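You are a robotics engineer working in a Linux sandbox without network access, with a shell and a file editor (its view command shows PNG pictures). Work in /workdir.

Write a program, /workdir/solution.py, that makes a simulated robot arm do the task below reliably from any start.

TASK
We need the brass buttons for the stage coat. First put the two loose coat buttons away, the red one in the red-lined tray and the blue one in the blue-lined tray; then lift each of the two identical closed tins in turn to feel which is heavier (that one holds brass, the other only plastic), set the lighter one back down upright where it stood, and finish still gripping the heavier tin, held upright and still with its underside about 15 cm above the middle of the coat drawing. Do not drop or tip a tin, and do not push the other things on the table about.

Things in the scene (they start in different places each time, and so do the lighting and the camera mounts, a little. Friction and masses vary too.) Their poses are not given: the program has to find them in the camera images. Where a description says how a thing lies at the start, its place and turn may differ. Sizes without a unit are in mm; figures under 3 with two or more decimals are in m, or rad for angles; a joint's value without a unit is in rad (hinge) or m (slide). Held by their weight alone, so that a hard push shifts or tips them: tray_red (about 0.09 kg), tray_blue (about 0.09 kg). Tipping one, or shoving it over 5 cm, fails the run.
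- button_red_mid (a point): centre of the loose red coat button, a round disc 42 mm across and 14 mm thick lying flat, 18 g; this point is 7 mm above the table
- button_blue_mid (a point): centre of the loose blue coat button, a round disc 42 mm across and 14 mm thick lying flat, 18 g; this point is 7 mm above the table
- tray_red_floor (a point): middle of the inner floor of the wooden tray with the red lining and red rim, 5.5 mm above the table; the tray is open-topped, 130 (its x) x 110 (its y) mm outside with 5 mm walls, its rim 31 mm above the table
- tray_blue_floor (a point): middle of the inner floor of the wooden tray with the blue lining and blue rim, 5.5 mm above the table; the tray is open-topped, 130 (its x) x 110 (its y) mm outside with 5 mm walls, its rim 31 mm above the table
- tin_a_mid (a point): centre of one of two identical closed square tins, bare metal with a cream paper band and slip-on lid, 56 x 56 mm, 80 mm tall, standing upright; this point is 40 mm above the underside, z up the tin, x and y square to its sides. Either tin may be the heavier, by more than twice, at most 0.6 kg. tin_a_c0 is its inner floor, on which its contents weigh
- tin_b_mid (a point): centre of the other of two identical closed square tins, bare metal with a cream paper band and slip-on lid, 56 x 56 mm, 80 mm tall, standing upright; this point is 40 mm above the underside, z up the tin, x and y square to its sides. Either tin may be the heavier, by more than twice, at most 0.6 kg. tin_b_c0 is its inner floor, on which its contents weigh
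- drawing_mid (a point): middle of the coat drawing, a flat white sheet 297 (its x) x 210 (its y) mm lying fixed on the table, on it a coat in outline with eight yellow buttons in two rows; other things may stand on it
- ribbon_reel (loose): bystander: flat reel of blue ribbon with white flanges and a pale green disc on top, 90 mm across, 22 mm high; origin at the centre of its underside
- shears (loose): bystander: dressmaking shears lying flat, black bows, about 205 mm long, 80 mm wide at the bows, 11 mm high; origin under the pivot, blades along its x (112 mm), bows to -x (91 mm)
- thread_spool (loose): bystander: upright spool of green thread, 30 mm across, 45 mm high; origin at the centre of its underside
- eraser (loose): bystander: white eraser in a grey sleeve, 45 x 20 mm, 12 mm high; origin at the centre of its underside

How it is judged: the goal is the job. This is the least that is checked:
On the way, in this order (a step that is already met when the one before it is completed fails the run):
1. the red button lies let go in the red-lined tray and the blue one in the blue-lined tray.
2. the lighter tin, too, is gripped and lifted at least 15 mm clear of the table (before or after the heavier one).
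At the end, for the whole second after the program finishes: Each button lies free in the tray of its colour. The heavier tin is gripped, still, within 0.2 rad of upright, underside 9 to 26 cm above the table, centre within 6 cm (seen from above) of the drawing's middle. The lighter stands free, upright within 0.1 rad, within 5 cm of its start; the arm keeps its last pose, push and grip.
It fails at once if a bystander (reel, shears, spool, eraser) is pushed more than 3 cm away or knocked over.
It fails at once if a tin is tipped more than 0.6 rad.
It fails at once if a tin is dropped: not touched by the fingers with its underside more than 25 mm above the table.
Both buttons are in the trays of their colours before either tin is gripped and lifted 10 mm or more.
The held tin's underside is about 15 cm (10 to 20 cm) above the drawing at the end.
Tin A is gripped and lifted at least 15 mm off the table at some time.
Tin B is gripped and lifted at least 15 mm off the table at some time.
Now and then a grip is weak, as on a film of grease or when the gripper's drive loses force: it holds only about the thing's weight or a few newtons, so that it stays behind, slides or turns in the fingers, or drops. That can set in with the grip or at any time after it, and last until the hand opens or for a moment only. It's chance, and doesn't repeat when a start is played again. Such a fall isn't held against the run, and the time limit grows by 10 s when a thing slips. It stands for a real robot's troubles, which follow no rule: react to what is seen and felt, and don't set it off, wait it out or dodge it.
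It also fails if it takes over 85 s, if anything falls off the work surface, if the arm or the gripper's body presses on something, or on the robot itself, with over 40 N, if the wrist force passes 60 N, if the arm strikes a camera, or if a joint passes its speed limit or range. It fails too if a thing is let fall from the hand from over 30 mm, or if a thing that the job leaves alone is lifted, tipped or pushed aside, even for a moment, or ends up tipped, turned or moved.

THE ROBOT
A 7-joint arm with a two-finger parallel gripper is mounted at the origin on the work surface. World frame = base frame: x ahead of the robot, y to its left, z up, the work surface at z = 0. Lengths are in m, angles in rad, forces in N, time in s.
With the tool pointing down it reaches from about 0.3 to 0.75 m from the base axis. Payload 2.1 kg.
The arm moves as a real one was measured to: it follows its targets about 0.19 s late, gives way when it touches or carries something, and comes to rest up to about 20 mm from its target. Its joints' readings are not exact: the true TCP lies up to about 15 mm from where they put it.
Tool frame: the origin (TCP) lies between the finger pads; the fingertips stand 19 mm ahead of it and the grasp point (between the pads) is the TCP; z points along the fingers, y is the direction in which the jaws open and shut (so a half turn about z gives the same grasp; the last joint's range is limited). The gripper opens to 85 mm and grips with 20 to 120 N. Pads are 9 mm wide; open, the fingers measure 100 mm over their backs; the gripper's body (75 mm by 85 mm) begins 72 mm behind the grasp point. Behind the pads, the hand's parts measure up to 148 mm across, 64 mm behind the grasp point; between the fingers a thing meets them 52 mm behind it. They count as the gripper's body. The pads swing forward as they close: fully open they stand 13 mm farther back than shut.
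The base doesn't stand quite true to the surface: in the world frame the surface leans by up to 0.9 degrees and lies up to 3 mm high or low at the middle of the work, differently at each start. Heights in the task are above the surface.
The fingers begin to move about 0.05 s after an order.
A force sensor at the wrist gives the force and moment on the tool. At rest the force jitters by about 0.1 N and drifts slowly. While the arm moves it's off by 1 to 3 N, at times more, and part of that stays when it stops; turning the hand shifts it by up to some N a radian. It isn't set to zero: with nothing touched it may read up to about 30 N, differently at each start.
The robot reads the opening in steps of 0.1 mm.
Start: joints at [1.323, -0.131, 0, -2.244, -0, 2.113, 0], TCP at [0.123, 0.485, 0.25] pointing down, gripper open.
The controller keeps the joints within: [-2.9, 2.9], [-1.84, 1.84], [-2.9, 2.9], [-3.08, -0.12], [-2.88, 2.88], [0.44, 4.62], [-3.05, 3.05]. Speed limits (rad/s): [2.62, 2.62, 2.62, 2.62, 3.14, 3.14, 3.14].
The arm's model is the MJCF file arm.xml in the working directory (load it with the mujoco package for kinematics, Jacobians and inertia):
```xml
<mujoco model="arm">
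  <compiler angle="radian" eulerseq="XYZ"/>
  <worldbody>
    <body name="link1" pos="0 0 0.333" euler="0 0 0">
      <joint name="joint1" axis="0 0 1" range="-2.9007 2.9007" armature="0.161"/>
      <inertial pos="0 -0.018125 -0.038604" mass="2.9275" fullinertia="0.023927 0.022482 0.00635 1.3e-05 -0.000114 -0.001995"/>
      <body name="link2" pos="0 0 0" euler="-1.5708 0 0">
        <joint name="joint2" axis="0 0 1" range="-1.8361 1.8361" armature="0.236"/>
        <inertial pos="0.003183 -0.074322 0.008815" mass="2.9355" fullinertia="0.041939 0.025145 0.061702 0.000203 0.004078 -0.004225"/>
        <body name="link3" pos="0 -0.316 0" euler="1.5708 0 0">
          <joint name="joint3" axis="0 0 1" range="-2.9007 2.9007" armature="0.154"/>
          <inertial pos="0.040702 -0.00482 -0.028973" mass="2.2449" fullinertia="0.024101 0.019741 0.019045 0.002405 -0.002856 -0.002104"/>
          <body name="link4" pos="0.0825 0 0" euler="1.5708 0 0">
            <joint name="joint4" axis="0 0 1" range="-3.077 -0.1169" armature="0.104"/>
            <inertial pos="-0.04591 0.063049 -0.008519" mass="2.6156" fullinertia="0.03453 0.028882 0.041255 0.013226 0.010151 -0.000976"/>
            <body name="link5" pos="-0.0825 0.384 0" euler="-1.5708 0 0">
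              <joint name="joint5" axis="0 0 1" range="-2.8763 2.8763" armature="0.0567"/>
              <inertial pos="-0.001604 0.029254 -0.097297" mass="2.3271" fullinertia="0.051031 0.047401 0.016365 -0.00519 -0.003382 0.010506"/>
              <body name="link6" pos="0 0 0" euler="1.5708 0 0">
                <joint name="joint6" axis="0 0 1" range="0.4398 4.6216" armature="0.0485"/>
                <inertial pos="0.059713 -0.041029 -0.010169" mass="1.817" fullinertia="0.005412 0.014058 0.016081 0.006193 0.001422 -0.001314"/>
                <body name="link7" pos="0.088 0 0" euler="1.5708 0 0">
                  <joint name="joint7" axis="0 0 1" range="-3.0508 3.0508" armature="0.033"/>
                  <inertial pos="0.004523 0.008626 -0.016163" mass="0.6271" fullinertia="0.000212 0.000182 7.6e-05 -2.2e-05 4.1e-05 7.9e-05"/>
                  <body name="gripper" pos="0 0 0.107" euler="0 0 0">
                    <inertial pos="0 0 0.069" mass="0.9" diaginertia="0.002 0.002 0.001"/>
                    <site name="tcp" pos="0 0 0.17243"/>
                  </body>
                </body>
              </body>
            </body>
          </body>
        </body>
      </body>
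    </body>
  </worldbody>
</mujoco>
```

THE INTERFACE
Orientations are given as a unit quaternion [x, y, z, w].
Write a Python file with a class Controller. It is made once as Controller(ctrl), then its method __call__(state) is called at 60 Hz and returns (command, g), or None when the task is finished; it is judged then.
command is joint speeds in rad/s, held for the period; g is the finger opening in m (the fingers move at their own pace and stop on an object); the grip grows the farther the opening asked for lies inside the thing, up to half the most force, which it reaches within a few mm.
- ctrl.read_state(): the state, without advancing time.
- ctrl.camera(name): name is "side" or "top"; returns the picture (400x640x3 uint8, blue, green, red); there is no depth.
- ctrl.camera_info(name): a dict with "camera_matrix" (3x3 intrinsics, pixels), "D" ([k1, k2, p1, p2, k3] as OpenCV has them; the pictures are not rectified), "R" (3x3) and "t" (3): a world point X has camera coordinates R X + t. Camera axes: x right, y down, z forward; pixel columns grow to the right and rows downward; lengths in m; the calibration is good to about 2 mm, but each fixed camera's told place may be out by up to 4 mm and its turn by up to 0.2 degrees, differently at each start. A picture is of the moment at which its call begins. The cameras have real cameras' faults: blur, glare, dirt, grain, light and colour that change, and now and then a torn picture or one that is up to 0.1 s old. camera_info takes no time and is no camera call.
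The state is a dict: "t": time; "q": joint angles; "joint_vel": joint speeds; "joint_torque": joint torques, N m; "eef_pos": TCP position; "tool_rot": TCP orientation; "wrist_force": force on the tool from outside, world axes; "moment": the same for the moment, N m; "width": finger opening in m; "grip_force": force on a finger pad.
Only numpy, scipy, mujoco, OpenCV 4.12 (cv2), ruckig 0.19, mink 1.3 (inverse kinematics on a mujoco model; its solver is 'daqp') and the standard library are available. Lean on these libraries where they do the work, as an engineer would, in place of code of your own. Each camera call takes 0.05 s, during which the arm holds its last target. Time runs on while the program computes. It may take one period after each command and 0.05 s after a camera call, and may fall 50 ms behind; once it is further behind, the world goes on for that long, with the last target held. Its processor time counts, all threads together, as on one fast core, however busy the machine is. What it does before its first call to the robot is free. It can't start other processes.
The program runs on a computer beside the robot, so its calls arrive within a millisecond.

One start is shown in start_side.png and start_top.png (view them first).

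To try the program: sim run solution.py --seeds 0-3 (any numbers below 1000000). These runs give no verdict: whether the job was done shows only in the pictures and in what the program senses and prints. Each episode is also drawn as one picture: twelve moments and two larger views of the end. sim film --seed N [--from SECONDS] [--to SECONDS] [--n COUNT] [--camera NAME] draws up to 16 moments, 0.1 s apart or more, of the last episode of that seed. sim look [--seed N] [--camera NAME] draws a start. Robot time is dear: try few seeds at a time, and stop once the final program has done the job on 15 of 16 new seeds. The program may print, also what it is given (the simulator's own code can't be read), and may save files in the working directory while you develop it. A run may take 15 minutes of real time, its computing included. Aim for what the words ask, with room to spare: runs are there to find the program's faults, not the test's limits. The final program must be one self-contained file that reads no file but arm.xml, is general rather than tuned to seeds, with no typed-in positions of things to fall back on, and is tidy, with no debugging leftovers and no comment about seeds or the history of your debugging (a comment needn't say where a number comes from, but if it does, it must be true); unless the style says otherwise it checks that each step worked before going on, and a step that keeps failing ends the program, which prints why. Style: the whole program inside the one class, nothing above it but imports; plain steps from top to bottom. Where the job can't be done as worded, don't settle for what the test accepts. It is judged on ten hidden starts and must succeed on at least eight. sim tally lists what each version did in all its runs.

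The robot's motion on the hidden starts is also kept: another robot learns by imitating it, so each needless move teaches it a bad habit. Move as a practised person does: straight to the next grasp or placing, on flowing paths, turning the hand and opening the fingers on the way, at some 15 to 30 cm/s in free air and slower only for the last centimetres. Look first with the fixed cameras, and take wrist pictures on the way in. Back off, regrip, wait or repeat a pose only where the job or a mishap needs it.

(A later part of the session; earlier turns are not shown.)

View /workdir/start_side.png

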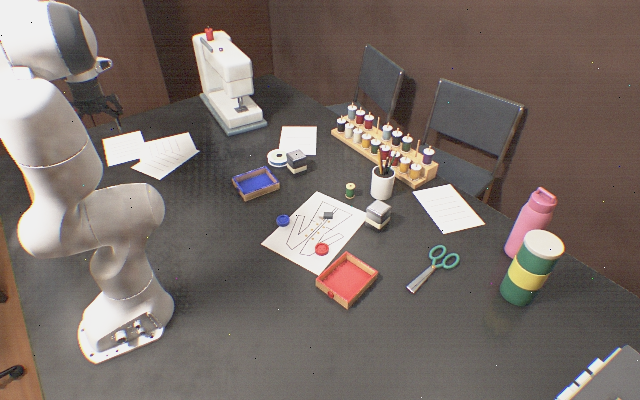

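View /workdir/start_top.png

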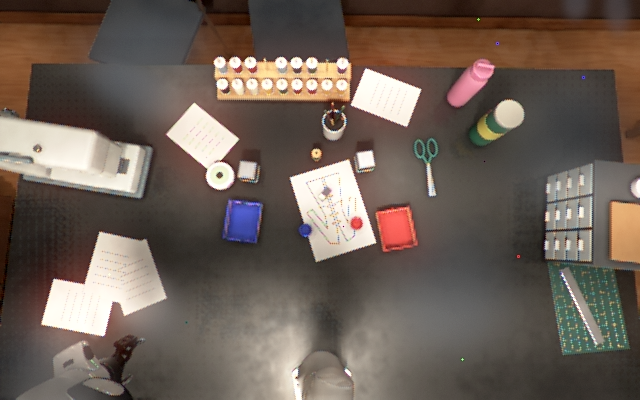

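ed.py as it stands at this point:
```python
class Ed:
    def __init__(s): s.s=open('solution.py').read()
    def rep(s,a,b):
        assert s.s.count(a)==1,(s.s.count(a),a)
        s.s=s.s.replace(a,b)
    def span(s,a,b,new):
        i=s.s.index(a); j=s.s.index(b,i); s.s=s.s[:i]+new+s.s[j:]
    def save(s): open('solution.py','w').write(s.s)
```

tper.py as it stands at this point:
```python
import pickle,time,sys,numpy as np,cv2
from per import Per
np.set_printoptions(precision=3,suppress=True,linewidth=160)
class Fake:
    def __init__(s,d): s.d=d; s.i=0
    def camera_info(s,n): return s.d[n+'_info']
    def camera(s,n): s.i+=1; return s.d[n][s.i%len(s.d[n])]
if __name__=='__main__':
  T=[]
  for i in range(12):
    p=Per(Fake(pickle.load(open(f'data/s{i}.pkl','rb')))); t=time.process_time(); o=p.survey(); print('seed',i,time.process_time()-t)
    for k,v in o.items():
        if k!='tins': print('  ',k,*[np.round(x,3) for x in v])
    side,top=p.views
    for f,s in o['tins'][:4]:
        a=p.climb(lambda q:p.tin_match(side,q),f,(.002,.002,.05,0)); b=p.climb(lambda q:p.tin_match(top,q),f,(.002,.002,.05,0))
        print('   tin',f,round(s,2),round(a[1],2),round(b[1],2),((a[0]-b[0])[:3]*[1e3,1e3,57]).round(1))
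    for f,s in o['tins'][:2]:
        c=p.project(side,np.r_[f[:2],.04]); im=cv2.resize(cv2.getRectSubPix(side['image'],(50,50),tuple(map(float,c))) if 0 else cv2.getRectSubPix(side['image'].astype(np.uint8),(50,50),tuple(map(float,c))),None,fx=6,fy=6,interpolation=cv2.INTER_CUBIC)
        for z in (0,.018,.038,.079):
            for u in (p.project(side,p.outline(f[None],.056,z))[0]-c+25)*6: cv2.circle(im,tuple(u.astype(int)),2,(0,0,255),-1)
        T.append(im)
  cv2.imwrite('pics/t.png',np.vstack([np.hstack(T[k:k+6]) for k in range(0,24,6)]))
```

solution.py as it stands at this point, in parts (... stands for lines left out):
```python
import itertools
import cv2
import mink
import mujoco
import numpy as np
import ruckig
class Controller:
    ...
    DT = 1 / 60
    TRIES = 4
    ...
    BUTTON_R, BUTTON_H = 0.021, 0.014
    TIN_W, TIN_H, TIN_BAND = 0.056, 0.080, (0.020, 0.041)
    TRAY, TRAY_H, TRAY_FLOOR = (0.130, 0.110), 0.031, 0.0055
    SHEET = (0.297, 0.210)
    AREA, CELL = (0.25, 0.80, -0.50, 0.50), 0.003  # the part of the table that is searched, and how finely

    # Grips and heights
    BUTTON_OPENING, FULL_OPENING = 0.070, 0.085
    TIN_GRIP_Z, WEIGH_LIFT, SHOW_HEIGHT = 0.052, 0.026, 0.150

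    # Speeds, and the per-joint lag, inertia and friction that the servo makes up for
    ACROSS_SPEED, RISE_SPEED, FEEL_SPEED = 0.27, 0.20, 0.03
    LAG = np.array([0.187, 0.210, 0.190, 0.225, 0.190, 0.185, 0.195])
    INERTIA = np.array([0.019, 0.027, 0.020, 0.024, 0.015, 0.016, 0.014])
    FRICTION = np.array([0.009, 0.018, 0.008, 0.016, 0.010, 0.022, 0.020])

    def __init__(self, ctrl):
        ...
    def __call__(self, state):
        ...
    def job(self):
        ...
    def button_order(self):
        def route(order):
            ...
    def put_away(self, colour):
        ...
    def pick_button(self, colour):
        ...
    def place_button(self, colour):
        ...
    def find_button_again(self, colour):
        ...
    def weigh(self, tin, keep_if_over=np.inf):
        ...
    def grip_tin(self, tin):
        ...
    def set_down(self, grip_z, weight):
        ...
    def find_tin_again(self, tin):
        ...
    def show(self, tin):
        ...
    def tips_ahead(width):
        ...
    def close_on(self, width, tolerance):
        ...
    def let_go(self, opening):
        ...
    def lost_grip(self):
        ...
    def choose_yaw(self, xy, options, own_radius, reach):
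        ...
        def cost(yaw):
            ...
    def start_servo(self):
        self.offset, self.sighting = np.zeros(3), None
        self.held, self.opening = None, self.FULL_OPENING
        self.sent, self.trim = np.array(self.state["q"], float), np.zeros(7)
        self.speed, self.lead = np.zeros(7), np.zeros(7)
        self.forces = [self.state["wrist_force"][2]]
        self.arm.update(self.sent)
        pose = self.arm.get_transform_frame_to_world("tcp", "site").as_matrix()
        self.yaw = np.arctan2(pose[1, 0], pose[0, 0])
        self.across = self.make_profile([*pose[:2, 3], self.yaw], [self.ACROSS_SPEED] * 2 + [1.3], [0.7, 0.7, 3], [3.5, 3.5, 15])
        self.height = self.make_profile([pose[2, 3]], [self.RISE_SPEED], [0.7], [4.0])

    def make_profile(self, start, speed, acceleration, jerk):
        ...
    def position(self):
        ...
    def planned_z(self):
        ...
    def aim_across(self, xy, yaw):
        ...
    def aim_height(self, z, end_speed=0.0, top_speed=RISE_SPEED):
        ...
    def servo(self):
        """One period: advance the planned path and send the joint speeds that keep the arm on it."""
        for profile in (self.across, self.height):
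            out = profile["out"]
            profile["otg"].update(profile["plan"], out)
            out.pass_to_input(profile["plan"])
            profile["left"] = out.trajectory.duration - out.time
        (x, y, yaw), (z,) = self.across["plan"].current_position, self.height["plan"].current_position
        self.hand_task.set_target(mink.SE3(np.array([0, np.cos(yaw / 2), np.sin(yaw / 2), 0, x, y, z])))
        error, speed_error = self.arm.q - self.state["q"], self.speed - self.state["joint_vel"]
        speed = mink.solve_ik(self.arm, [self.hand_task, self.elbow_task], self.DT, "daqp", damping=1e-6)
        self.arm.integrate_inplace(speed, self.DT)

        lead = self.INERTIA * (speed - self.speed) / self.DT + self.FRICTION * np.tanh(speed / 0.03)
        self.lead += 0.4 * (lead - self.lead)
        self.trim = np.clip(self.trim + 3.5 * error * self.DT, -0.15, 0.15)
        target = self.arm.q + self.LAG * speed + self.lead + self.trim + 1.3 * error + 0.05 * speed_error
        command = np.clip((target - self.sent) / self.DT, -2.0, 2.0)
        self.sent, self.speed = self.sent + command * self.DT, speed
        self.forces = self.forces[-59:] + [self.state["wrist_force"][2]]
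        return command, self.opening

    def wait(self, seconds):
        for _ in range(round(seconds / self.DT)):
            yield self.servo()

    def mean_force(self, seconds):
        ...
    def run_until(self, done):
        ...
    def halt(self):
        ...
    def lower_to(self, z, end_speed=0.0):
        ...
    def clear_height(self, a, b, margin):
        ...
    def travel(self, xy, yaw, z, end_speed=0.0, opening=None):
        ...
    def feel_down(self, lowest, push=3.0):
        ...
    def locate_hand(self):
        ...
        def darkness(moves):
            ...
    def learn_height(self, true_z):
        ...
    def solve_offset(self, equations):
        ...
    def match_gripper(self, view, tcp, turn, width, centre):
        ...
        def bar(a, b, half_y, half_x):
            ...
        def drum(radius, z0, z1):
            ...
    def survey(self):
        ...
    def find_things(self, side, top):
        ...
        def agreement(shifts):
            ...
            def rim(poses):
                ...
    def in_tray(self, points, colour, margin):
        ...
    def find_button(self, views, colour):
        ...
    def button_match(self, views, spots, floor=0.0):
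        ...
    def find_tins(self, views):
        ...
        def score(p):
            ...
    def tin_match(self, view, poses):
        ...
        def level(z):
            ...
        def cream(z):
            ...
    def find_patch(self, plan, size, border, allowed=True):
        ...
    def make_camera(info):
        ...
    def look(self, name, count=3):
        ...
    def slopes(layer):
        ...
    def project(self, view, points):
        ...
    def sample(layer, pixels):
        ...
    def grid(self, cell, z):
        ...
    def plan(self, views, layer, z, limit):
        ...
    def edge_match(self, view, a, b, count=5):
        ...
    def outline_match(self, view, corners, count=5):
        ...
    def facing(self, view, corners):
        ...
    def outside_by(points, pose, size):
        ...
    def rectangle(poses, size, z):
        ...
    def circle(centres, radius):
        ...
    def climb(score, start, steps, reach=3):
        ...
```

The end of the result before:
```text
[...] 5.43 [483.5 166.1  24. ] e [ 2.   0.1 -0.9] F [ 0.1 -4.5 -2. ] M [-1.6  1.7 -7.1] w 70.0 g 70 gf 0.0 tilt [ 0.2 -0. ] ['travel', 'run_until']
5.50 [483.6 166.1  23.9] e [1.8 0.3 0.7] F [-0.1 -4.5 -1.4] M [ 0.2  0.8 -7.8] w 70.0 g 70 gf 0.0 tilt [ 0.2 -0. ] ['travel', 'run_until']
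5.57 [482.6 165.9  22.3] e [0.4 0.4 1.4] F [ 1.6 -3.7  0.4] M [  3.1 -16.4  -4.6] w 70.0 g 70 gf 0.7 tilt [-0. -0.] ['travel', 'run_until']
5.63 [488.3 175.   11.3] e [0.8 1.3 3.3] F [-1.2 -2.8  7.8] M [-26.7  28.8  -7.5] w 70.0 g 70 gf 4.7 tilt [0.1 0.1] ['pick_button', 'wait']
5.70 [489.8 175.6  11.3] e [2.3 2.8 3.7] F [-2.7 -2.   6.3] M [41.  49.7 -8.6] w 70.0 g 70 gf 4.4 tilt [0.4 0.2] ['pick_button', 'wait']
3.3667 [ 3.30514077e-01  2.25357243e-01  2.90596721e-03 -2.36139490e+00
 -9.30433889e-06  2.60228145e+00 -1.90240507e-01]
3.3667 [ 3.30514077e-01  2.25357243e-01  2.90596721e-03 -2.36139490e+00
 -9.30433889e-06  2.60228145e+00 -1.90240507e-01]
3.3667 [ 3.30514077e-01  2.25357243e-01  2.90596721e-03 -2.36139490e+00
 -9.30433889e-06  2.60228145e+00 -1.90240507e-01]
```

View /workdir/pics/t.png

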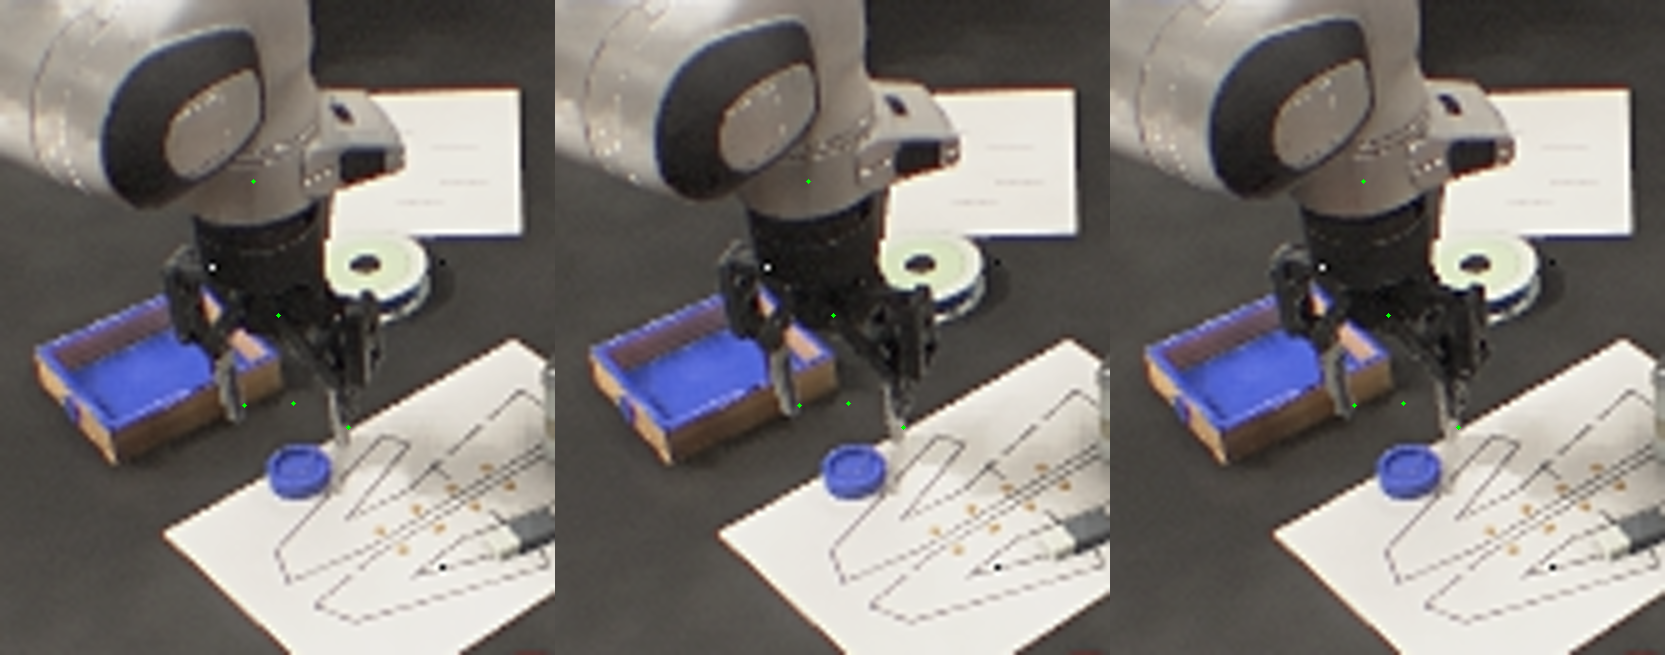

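```bash
cd /workdir; cat > fit4.py <<'E'
import numpy as np, pickle, mujoco
np.set_printoptions(precision=2,suppress=True,linewidth=180)
m=mujoco.MjModel.from_xml_path('arm.xml'); d=mujoco.MjData(m)
def load():
    out=[]
    for f in ('id156713','jd76402'):
        log=pickle.load(open(f'data/{f}.pkl','rb'))[0]; out.append(([l[0] for l in log],np.array([l[1] for l in log])))
    log=pickle.load(open('data/r50183.pkl','rb'))['log']; qt=log[0]['q']+np.cumsum([l['cmd'] for l in log],0)/60
    n=sum(l['t']<5.1 for l in log); out.append((log[:n],qt[:n]))
    return out
if __name__=='__main__':
  R=[]
  for sts,qt in load():
    t=np.array([s['t'] for s in sts])
    for i in range(12,len(sts)-1):
        if t[i+1]-t[i-12]>.23: continue
        s=sts[i]; d.qpos[:]=s['q']; d.qvel[:]=0; d.qacc[:]=0; mujoco.mj_inverse(m,d); g=d.qfrc_inverse.copy()
        d.qvel[:]=s['joint_vel']; d.qacc[:]=(sts[i+1]['joint_vel']-sts[i-1]['joint_vel'])*30; mujoco.mj_inverse(m,d)
        J=np.zeros((6,7)); mujoco.mj_jacSite(m,d,J[:3],J[3:],0)
        R.append((s['joint_torque']-g,d.qfrc_inverse-g,qt[i-12:i][::-1]-s['q'],s['joint_vel'],J))
  tau,dyn,E,V,J=map(np.array,zip(*R))
  for j in (0,1,3,5,6):
    k=abs(V[:,j])>.02
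    A=np.c_[dyn[:,j],np.sign(V[:,j]),V[:,j],np.ones(len(V))][k]; x=np.linalg.lstsq(A,tau[k,j],rcond=None)[0]; print(j,'tau~dyn,sgn,v,1',x,np.std(A@x-tau[k,j]).round(3),np.std(tau[k,j]).round(3))
  for j in (0,1,3,5,6):
    k=abs(V[:,j])>.02; o=[1,3,5] if j in(1,3,5) else [0,6]
    for dl in (0,1,2,3,4,5,6,8):
        A=np.c_[E[:,dl][:,o],V[:,o],np.sign(V[:,o])][k]; x=np.linalg.lstsq(A,dyn[k,j],rcond=None)[0]; print(j,dl,x,np.std(A@x-dyn[k,j]).round(3),np.std(dyn[k,j]).round(3))
E
python fit4.py
```

```text
0 tau~dyn,sgn,v,1 [ 0.96  0.69 -0.34 -0.46] 0.174 1.569
1 tau~dyn,sgn,v,1 [ 0.57  1.11  0.69 -1.29] 1.316 2.309
3 tau~dyn,sgn,v,1 [ 0.67  0.93 -0.16  0.41] 0.67 1.497
5 tau~dyn,sgn,v,1 [ 0.51  0.83 -0.04 -0.15] 0.178 0.766
6 tau~dyn,sgn,v,1 [ 0.98  0.45 -0.03 -0.01] 0.034 0.437
0 0 [ 68.75   0.95 -12.01  -0.19  -0.64   0.11] 0.83 1.553
0 1 [ 80.57   1.01 -12.9   -0.18  -0.73   0.09] 0.793 1.553
0 2 [ 94.12   2.27 -13.64  -0.35  -0.82   0.04] 0.769 1.553
0 3 [108.05   6.62 -13.95  -0.92  -0.92  -0.07] 0.769 1.553
0 4 [119.84  16.52 -13.45  -2.06  -1.01  -0.27] 0.808 1.553
0 5 [127.98  30.93 -12.12  -3.36  -1.06  -0.55] 0.893 1.553
0 6 [131.64  43.26 -10.2   -3.98  -1.08  -0.8 ] 1.028 1.553
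0 8 [96.42 43.4  -4.19 -2.52 -0.78 -0.84] 1.37 1.553
1 0 [ 88.29 -50.91 -28.75  -5.27  -2.28  -4.62  -0.92  -0.24   0.25] 1.624 2.469
1 1 [ 94.42 -54.21 -29.17  -7.15  -0.69  -3.46  -0.95  -0.26   0.29] 1.604 2.469
1 2 [100.03 -56.69 -28.78  -8.99   0.87  -2.31  -0.96  -0.3    0.32] 1.612 2.469
1 3 [107.45 -61.01 -30.93 -10.82   2.45  -0.99  -0.96  -0.37   0.39] 1.64 2.469
1 4 [115.83 -66.68 -36.43 -12.6    4.08   0.69  -0.93  -0.48   0.5 ] 1.699 2.469
1 5 [122.08 -70.64 -43.91 -13.95   5.4    2.56  -0.89  -0.62   0.61] 1.798 2.469
1 6 [121.28 -67.49 -50.29 -14.27   5.83   4.16  -0.8   -0.8    0.7 ] 1.931 2.469
1 8 [ 87.81 -33.69 -50.67 -11.01   4.01   5.39  -0.51  -1.16   0.66] 2.204 2.469
3 0 [-51.9   61.06  20.96   2.86  -5.33   1.63   0.12  -0.19  -0.03] 0.905 1.381
3 1 [-55.32  67.05  21.15   3.78  -6.62   1.02   0.11  -0.23  -0.03] 0.884 1.381
3 2 [-58.32  73.22  20.45   4.61  -7.88   0.47   0.09  -0.29  -0.02] 0.884 1.381
3 3 [-62.3   81.18  20.71   5.38  -9.12  -0.11   0.06  -0.35  -0.02] 0.9 1.381
3 4 [-66.93  90.59  22.34   6.05 -10.25  -0.78   0.02  -0.4   -0.03] 0.942 1.381
3 5 [-70.97  99.21  25.31   6.42 -10.87  -1.47  -0.01  -0.44  -0.06] 1.017 1.381
3 6 [-71.7  101.1   29.07   6.17 -10.22  -1.97  -0.03  -0.39  -0.1 ] 1.121 1.381
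3 8 [-49.59  52.23  33.34   3.4   -3.04  -1.3    0.04   0.14  -0.29] 1.306 1.381
5 0 [-11.3   12.62  11.35   0.3   -0.47  -0.12   0.03   0.02  -0.17] 0.161 0.202
5 1 [-11.41  13.03  11.43   0.53  -0.75  -0.36   0.02   0.02  -0.17] 0.162 0.202
5 2 [-11.45  13.4   11.45   0.72  -1.    -0.57   0.02   0.01  -0.16] 0.166 0.202
5 3 [-11.15  13.43  10.9    0.83  -1.15  -0.67   0.02   0.01  -0.15] 0.171 0.202
5 4 [-10.06  12.7    9.09   0.79  -1.18  -0.61   0.02  -0.    -0.11] 0.178 0.202
5 5 [-7.72 10.84  5.34  0.57 -1.08 -0.37  0.01 -0.02 -0.04] 0.185 0.202
5 6 [-4.84  8.72  1.05  0.29 -0.94 -0.13 -0.01 -0.04  0.04] 0.189 0.202
5 8 [-1.01  4.21 -1.65  0.02 -0.5  -0.1  -0.01 -0.03  0.08] 0.198 0.202
6 0 [-0.83  2.72  0.21 -0.5   0.   -0.05] 0.025 0.063
6 1 [-1.15  3.47  0.27 -0.59  0.   -0.06] 0.023 0.063
6 2 [-1.6   4.56  0.34 -0.71  0.   -0.09] 0.023 0.063
6 3 [-2.11  5.98  0.41 -0.83  0.   -0.11] 0.028 0.063
6 4 [-1.86  6.61  0.35 -0.81  0.   -0.12] 0.043 0.063
6 5 [ 1.23  2.01 -0.09 -0.21 -0.01 -0.04] 0.06 0.063
6 6 [ 3.73 -3.9  -0.39  0.35 -0.02  0.07] 0.056 0.063
6 8 [ 2.42 -5.12 -0.22  0.28 -0.01  0.09] 0.041 0.063
```

```bash
cd /workdir; cat > fit5.py <<'E'
exec(open('fit4.py').read().split("  for j in (0,1,3,5,6):")[0])
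Kq=np.array([40,30,50,25,35,25,10]);Dq=np.array([4,6,5,5,3,2,1])
JJ=np.einsum('nai,naj->nij',J[:,:3],J[:,:3]); RR=np.einsum('nai,naj->nij',J[:,3:],J[:,3:]); I=np.eye(7)
mv=lambda M,v:np.einsum('nij,nj->ni',M,v)
for dl in range(0,9):
    e=E[:,dl]; k=abs(V)>.02
    A=np.concatenate([e[:,:,None]*I,-V[:,:,None]*I,np.stack([mv(JJ,e),mv(RR,e),-mv(JJ,V),-mv(RR,V)],-1),-np.sign(V)[:,:,None]*I,np.ones_like(V)[:,:,None]*I],-1)
    for name,y in (('tau',tau),('dyn',dyn)):
        x=np.linalg.lstsq(A[k],y[k],rcond=None)[0]; print(dl,name,np.std(A[k]@x-y[k]).round(3),x[:7],x[7:14],x[14:18],x[18:25],x[25:])
E
python fit5.py
```

```text
0 tau 0.574 [  28.23   32.08  103.4     1.72 -127.42   16.51    2.01] [  7.02   5.52 -11.43   2.44  -0.74   1.53   0.35] [143.35   0.75  14.9    0.2 ] [-0.08 -0.32  0.29 -0.75 -0.36 -0.38 -0.4 ] [-0.57 -0.98 -0.18  0.33  2.35 -0.11 -0.01]
0 dyn 0.91 [ 27.99  32.88 111.2    1.08 -54.63  16.43   1.75] [  6.77   6.36 -17.24   2.27   1.48   1.49   0.41] [157.18   0.32  17.22  -0.05] [ 0.61  0.81  1.21  0.13 -0.27  0.43  0.05] [-0.11  0.28  0.1  -0.1   0.78  0.02 -0.03]
1 tau 0.509 [ 33.84  35.38  94.52   2.72 -73.9   19.45   2.38] [ 7.29  6.09 -6.24  2.57 -0.9   1.82  0.37] [166.96   1.36  17.41   0.3 ] [-0.06 -0.26  0.14 -0.69 -0.04 -0.3  -0.38] [-0.53 -0.89 -0.18  0.31  1.57 -0.08 -0.01]
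1 dyn 0.876 [ 33.66  35.5   99.41   2.38 -52.01  19.09   1.33] [  7.05   6.81 -11.85   2.45   0.15   1.72   0.3 ] [180.72   1.84  19.53   0.23] [ 0.63  0.86  1.05  0.19 -0.12  0.53  0.07] [-0.06  0.36  0.11 -0.12  0.75  0.05 -0.03]
2 tau 0.433 [ 40.75  39.2   88.54   4.23 -97.07  23.9    3.03] [ 7.53  6.73 -1.66  2.75 -3.52  2.24  0.42] [196.82   2.39  20.2    0.46] [-0.03 -0.19  0.02 -0.61  0.1  -0.16 -0.35] [-0.47 -0.78 -0.2   0.29  1.72 -0.02 -0.01]
2 dyn 0.856 [ 41.89  38.52  89.46   4.53 -61.03  22.69   1.3 ] [ 7.48  7.32 -6.97  2.75 -1.33  2.02  0.25] [205.91   3.71  21.5    0.52] [ 0.66  0.92  0.89  0.26 -0.04  0.66  0.1 ] [-0.01  0.46  0.12 -0.13  0.78  0.1  -0.03]
3 tau 0.352 [ 49.32  43.57  79.97   6.59 -87.63  30.25   4.46] [ 7.71  7.44  2.29  3.05 -0.83  2.8   0.55] [233.96   3.87  23.16   0.66] [ 0.01 -0.11 -0.1  -0.5  -0.14  0.03 -0.3 ] [-0.41 -0.66 -0.22  0.27  1.69  0.05 -0.02]
3 dyn 0.85 [ 52.48  41.79  77.12   7.65 -58.38  27.54   2.15] [ 7.93  7.85 -2.98  3.15  0.06  2.38  0.3 ] [235.18   6.21  23.27   0.86] [ 0.72  0.98  0.75  0.36 -0.2   0.83  0.15] [ 0.05  0.56  0.13 -0.14  0.8   0.17 -0.04]
4 tau 0.29 [ 59.58  48.6   65.84  10.14 -87.99  39.28   6.99] [ 7.75  8.2   5.88  3.46 -1.16  3.5   0.75] [278.82   5.51  26.07   0.84] [ 0.06 -0.02 -0.25 -0.37 -0.13  0.29 -0.23] [-0.34 -0.51 -0.24  0.25  1.67  0.16 -0.03]
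4 dyn 0.867 [ 65.53  45.03  60.03  11.99 -55.89  33.99   4.58] [ 8.27  8.32  0.49  3.66 -0.22  2.79  0.51] [267.87   9.09  24.62   1.18] [ 0.79  1.04  0.57  0.48 -0.2   1.05  0.25] [ 0.11  0.67  0.14 -0.16  0.76  0.26 -0.05]
5 tau 0.314 [ 70.81  54.62  47.35  14.67 -86.95  49.73   7.18] [ 7.48  9.04  8.88  3.92 -1.11  4.14  0.65] [327.8    6.09  28.29   0.81] [ 0.11  0.07 -0.42 -0.2  -0.13  0.56 -0.21] [-0.25 -0.36 -0.25  0.23  1.63  0.28 -0.04]
5 dyn 0.925 [ 79.99  47.89  39.42  17.08 -51.8   40.23   5.24] [ 8.3   8.64  3.17  4.14 -0.13  3.03  0.47] [299.56  11.02  25.08   1.27] [ 0.86  1.07  0.37  0.61 -0.21  1.24  0.29] [ 0.18  0.77  0.17 -0.16  0.7   0.34 -0.05]
6 tau 0.457 [ 79.76  61.63  26.21  18.53 -83.1   57.1    0.53] [ 6.66  9.85 11.02  4.13 -0.7   4.19  0.  ] [368.31   4.75  28.49   0.52] [ 0.13  0.13 -0.64 -0.07 -0.13  0.71 -0.36] [-0.18 -0.21 -0.24  0.22  1.55  0.36 -0.01]
6 dyn 1.029 [ 91.36  49.52  17.61  20.68 -46.41  42.1   -2.  ] [ 7.61  8.62  4.91  4.22  0.31  2.71 -0.21] [318.79  10.79  23.77   1.01] [ 0.9   1.05  0.14  0.7  -0.21  1.27  0.15] [ 0.24  0.83  0.21 -0.16  0.61  0.37 -0.03]
7 tau 0.659 [ 78.51  66.85   5.36  18.34 -80.61  54.36  -4.42] [ 4.94 10.13 12.05  3.65 -0.48  3.16 -0.31] [380.17   3.35  25.19   0.28] [ 0.08  0.14 -0.88 -0.06 -0.13  0.61 -0.48] [-0.14 -0.12 -0.18  0.23  1.49  0.34  0.01]
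7 dyn 1.162 [ 90.21  46.68  -2.16  19.28 -42.43  34.73  -8.63] [ 5.78  7.79  5.59  3.48  0.59  1.58 -0.61] [307.96  10.2   19.63   0.74] [ 0.84  0.94 -0.11  0.65 -0.21  1.07  0.01] [ 0.26  0.8   0.29 -0.15  0.54  0.31 -0.  ]
8 tau 0.862 [ 59.45  64.39 -11.09   9.9  -76.67  42.7   -5.4 ] [ 2.46  9.04 12.05  2.14 -0.39  1.66 -0.27] [351.25   2.29  19.03   0.15] [-0.12  0.   -1.15 -0.26 -0.11  0.29 -0.52] [-0.14 -0.18 -0.1   0.24  1.42  0.24  0.01]
8 dyn 1.29 [ 68.74  34.59 -17.12   9.53 -38.96  21.35 -10.98] [ 3.02  5.58  5.28  1.74  0.69  0.36 -0.58] [258.91   9.75  13.57   0.54] [ 0.62  0.69 -0.38  0.39 -0.2   0.73 -0.04] [ 0.24  0.6   0.39 -0.13  0.48  0.2   0.01]
```

```bash
cd /workdir; cat > fit6.py <<'E'
import numpy as np, pickle, mujoco
from scipy.optimize import least_squares
from fit4 import load
np.set_printoptions(precision=3,suppress=True,linewidth=180)
X0=np.array([40,30,50,25,35,25,10,4,6,5,5,3,2,1,.7,1.1,.7,.93,.7,.83,.45,400,15,37,2,.05,.03])
class Arm:
    def __init__(s,x,q0):
        s.m=m=mujoco.MjModel.from_xml_path('arm.xml'); s.d=mujoco.MjData(m); m.opt.timestep=1/480; m.opt.integrator=3
        s.kq=x[:7]; m.dof_damping[:]=x[7:14]; m.dof_frictionloss[:]=x[14:21]; s.kx=np.repeat(x[21:23],3); s.kd=np.repeat(x[23:25],3); s.dl=x[25]*60; s.al=1-np.exp(-1/480/x[26])
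        m.dof_solimp[:,:2]=.9999; m.opt.gravity[:]=0
        s.d.qpos[:]=q0; s.buf=[q0.copy()]*14; s.J=np.zeros((6,7)); mujoco.mj_forward(m,s.d); s.f=np.zeros(3); s.lp=q0.copy(); s.ext=None
    def step(s,qt):
        s.buf=[qt.copy()]+s.buf[:-1]; i=int(s.dl); f=s.dl-i; qt=s.buf[i]*(1-f)+s.buf[i+1]*f; d=s.d; J=s.J
        mujoco.mj_jacSite(s.m,d,J[:3],J[3:],0); K=np.diag(s.kq)+J.T@(s.kx[:,None]*J); D=J.T@(s.kd[:,None]*J)
        for k in range(8):
            s.lp+=s.al*(qt-s.lp)
            if s.ext: s.f=s.ext(d)
            d.qfrc_applied[:]=K@(s.lp-d.qpos)-D@d.qvel+d.qfrc_bias+J[:3].T@s.f
            mujoco.mj_step(s.m,d)
if __name__=='__main__':
  L=load()
  def res(z):
    r=[]
    for sts,qt in L:
      a=Arm(np.exp(z),sts[0]['q'])
      for i,st in enumerate(sts):
        r.append(a.d.qpos-st['q']); a.step(qt[i])
        if 0<i<len(sts)-1:
            for k in range(round((sts[i+1]['t']-st['t'])*60)-1): a.step(qt[i])
    return np.r_[np.ravel(r[::2]),(z-z0)*.01]
  z0=np.log(X0); print(np.std(res(z0)))
  from multiprocessing import Pool
  P=Pool(4)
  def jac(z):
    o=np.array(P.map(res,[z]+[z+.02*e for e in np.eye(len(z))])); return (o[1:]-o[0]).T/.02
  r=least_squares(res,z0,jac=jac,max_nfev=12); print(np.std(r.fun),np.exp(r.x)); np.save('data/arm.npy',np.exp(r.x))
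E
time OMP_NUM_THREADS=1 python fit6.py
```

```text
0.005528571946976451
0.004513980984509776 [ 49.072  32.705  47.27   25.296  49.228  40.99    6.347   6.79    5.521  20.024   5.98    3.308   3.799   0.655   0.754   1.01    0.714   0.926   1.072   0.979   0.232 268.37
   6.113  24.46    0.946   0.041   0.03 ]

real	0m50.614s
user	2m36.096s
sys	0m0.368s
```

```bash
cd /workdir; python - <<'E'
from ed import Ed
e=Ed()
e.span("    # Speeds, and the per-joint","    def __init__",'''    ACROSS_SPEED, RISE_SPEED, FEEL_SPEED = 0.27, 0.18, 0.025

    # The arm acts like springs and dampers in its joints and at its tool, with dry friction, a few periods late
    JOINT_SPRING, TOOL_SPRING = np.array([45, 32, 48, 25, 40, 33, 8.0]), np.repeat([320, 10.0], 3)
    JOINT_DAMPER, TOOL_DAMPER = np.array([5.6, 5.7, 8, 5.5, 3, 3, 0.8]), np.repeat([30, 1.4], 3)
    FRICTION, DELAY = np.array([0.7, 1.0, 0.7, 0.9, 0.7, 0.85, 0.32]), 4
    KP, KI, KD = 0.5, 2.5, 0.05

''')
e.rep("self.speed, self.lead = np.zeros(7), np.zeros(7)","self.lead, self.history = np.zeros(7), [(self.sent, np.zeros(7))] * (self.DELAY + 1)")
e.span("        error, speed_error =","        self.forces = self.forces[-59:]",'''        speed = mink.solve_ik(self.arm, [self.hand_task, self.elbow_task], self.DT, "daqp", damping=1e-6)
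        self.arm.integrate_inplace(speed, self.DT)
        (due, due_speed), (_, last_speed) = self.history[0], self.history[-1]
        self.history = self.history[1:] + [(self.arm.q, speed)]

        # Lead the path by the stretch that the arm's springs need to follow it, and trim away what error is left
        jacobian = self.arm.get_frame_jacobian("tcp", "site")
        spring = np.diag(self.JOINT_SPRING) + jacobian.T * self.TOOL_SPRING @ jacobian
        damper = np.diag(self.JOINT_DAMPER) + jacobian.T * self.TOOL_DAMPER @ jacobian
        torque = self.arm.get_inertia_matrix() @ (speed - last_speed) / self.DT + self.FRICTION * np.tanh(speed / 0.02)
        self.lead += 0.6 * (np.linalg.solve(spring, torque + damper @ speed) - self.lead)
        error = due - self.state["q"]
        self.trim = np.clip(self.trim + self.KI * error * self.DT, -0.15, 0.15)
        target = self.arm.q + self.lead + self.trim + self.KP * error + self.KD * (due_speed - self.state["joint_vel"])
        command = np.clip((target - self.sent) / self.DT, -2.0, 2.0)
        self.sent = self.sent + command * self.DT
''')
e.save()
E
cat > tune2.py <<'E'
import pickle,numpy as np,mujoco
from solution import Controller
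from tper import Fake
from fit6 import Arm,X0
np.set_printoptions(precision=1,suppress=True,linewidth=200)
d=pickle.load(open('data/s1.pkl','rb'))
def trial(x,**kw):
    c=Controller(Fake(d)); c.__dict__.update(kw); c.state=d['state']; c.start_servo(); c.tins=[{'xy':np.array(p)} for p in((.65,.13),(.63,-.2))]
    a=Arm(x,d['state']['q']); out=[]; E=[]; R=[]; C=[]; pos=[]
    def job():
        for xy,y,z,es in [((.48,.16),.3,.06,0),((.48,.16),.3,.02,.025),((.45,.33),.3,.035,.025),((.47,-.08),-.2,.02,.025),((.4,-.3),-.2,.035,.025),((.63,-.2),-.3,.052,0),((.63,-.2),-.3,.078,0),((.63,-.2),-.3,.057,0.025),((.65,.13),.4,.052,0),((.53,0),.4,.2,0)]:
            yield from c.travel(np.array(xy),y,z,es)
            c.aim_height(z-.008*(es>0),top_speed=.025)
            yield from c.wait(.1); out.append(np.linalg.norm(E[-1]))
            yield from c.wait(.3); out.append(np.linalg.norm(E[-1]))
    qt=d['state']['q'].copy()
    for cmd,g in job():
        qt=qt+cmd/60; a.step(qt); mujoco.mj_kinematics(a.m,a.d); C.append(cmd)
        c.state=dict(q=a.d.qpos.copy(),joint_vel=a.d.qvel.copy(),eef_pos=a.d.site_xpos[0].copy(),wrist_force=d['state']['wrist_force'],width=.08)
        R.append(np.r_[c.across['plan'].current_position[:2],c.height['plan'].current_position]); E.append((c.state['eef_pos']-R[max(0,len(R)-1-c.DELAY)])*1e3)
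    E=np.array(E); return 'rms %.1f'%np.sqrt((E**2).sum(1).mean()),abs(E).max(0),np.array(out),'%.1fs'%(len(E)/60),abs(np.diff(C,axis=0)).max().round(2)
if __name__=='__main__':
  for kw in [dict(KP=0,KI=0,KD=0),dict(KP=0,KI=2,KD=0),dict(KP=.5,KI=2.5,KD=.05),dict(KP=.5,KI=2.5,KD=.1),dict(KP=.5,KI=4,KD=.07),dict(KP=.2,KI=3,KD=.04),dict(KP=.8,KI=3,KD=.08),dict(KP=.5,KI=2.5,KD=.05,DELAY=5),dict(KP=.5,KI=2.5,KD=.05,DELAY=3)]:
    print(kw)
    for x in (X0,np.load('data/arm.npy')): print('  ',*trial(x,**kw))
E
python tune2.py
```

```text
{'KP': 0, 'KI': 0, 'KD': 0}
   rms 1.7 [2.9 2.7 2.4] [1.1 1.1 0.9 1.3 0.9 0.9 0.5 1.6 0.6 0.9 0.8 0.8 1.4 1.4 1.1 0.5 0.7 0.7 1.9 1.9] 21.5s 4.0
   rms 2.5 [2.8 3.2 5.3] [1.8 1.8 3.  1.8 2.7 1.3 3.6 2.  2.8 1.3 3.8 3.6 2.8 2.8 1.9 1.2 3.9 3.7 1.9 1.9] 21.5s 4.0
{'KP': 0, 'KI': 2, 'KD': 0}
   rms 2.3 [3.9 3.9 5.1] [1.9 1.9 1.1 1.1 2.8 1.4 2.3 2.4 2.2 2.  1.8 1.4 3.9 3.6 4.9 0.6 2.  1.7 1.  0.8] 21.5s 4.0
   rms 3.2 [4.7 6.5 6.5] [2.  1.8 3.1 0.9 2.6 1.7 4.5 2.4 3.1 1.5 4.2 2.5 6.  3.8 6.2 1.5 4.7 1.2 3.  3. ] 21.5s 4.0
{'KP': 0.5, 'KI': 2.5, 'KD': 0.05}
   rms 1.7 [2.4 2.8 3.6] [2.  2.  0.5 1.1 1.6 1.  1.7 1.4 1.7 1.2 1.  0.6 2.2 2.1 2.7 0.2 1.4 0.8 1.  0.9] 21.5s 4.0
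   rms 2.3 [3.3 5.1 4.6] [1.9 1.9 1.9 1.6 2.9 1.7 2.3 1.8 2.7 1.6 2.8 1.  4.3 2.2 4.2 0.7 2.5 0.9 2.2 2.2] 21.5s 4.0
{'KP': 0.5, 'KI': 2.5, 'KD': 0.1}
   rms 1.4 [2.5 2.5 2.6] [1.7 1.7 0.7 1.  1.2 1.1 1.2 1.5 1.1 1.  1.1 0.7 1.6 1.5 1.9 0.5 1.1 1.1 0.9 0.9] 21.5s 4.0
   rms 2.0 [2.9 4.2 4. ] [1.6 1.6 1.2 1.1 2.3 1.  1.9 1.2 2.1 0.8 2.4 1.5 3.8 2.7 3.4 0.4 2.4 1.4 2.1 2.1] 21.5s 4.0
{'KP': 0.5, 'KI': 4, 'KD': 0.07}
   rms 1.7 [2.7 2.6 4.2] [1.9 1.7 1.  1.8 1.5 0.6 1.3 1.1 1.6 0.7 0.6 0.4 2.  1.7 3.2 0.9 0.8 0.5 0.9 0.8] 21.5s 4.0
   rms 2.3 [3.4 2.7 5.2] [2.  1.9 2.2 1.6 2.6 1.8 2.  2.  2.4 1.8 2.9 0.4 4.1 1.4 4.4 1.2 2.2 0.3 2.2 2. ] 21.5s 4.0
{'KP': 0.2, 'KI': 3, 'KD': 0.04}
   rms 1.9 [3.5 2.9 4.9] [1.8 1.8 0.6 1.6 2.1 1.  1.8 1.5 1.9 1.1 0.7 0.7 3.1 2.5 4.3 0.6 1.6 0.8 0.9 0.8] 21.5s 4.0
   rms 2.7 [4.  5.1 5.7] [1.8 1.6 2.4 1.4 2.4 1.7 3.2 2.3 2.7 1.7 3.9 1.1 5.1 2.3 5.3 0.3 3.3 0.6 2.6 2.6] 21.5s 4.0
{'KP': 0.8, 'KI': 3, 'KD': 0.08}
   rms 1.5 [2.2 2.4 3.2] [1.9 1.9 0.6 1.2 1.3 0.6 1.5 1.2 1.4 0.7 0.8 0.6 1.6 1.6 1.9 0.2 1.1 0.8 0.9 0.9] 21.5s 4.0
   rms 2.0 [2.8 3.6 4. ] [1.8 1.8 1.6 1.6 2.2 1.3 1.3 1.3 2.1 1.2 1.9 0.9 3.4 1.7 3.5 0.8 1.8 0.9 1.9 1.9] 21.5s 4.0
{'KP': 0.5, 'KI': 2.5, 'KD': 0.05, 'DELAY': 5}
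   rms 2.5 [3.4 5.1 3.1] [3.8 1.7 0.4 1.3 2.3 1.4 2.3 1.8 2.4 1.5 2.1 1.9 0.7 0.7 1.8 0.5 2.1 1.9 3.1 3.1] 21.5s 4.0
   rms 2.4 [3.9 3.7 4.8] [2.1 2.1 2.1 2.2 2.9 2.5 2.7 3.  2.5 2.2 2.7 2.2 3.3 2.  3.7 0.8 2.5 1.8 1.8 1.8] 21.5s 4.0
{'KP': 0.5, 'KI': 2.5, 'KD': 0.05, 'DELAY': 3}
   rms 2.3 [3.1 5.  4.5] [2.8 2.8 0.9 1.5 1.6 0.9 1.  0.8 1.7 0.6 1.6 1.6 3.3 2.7 3.3 0.2 1.8 1.7 2.4 1.7] 21.5s 4.0
   rms 3.5 [4.3 7.2 6.1] [3.8 2.9 2.4 1.5 3.9 2.  3.3 1.5 3.8 1.7 3.9 1.5 5.2 2.2 4.5 0.6 3.8 1.3 4.6 4. ] 21.5s 4.0
```

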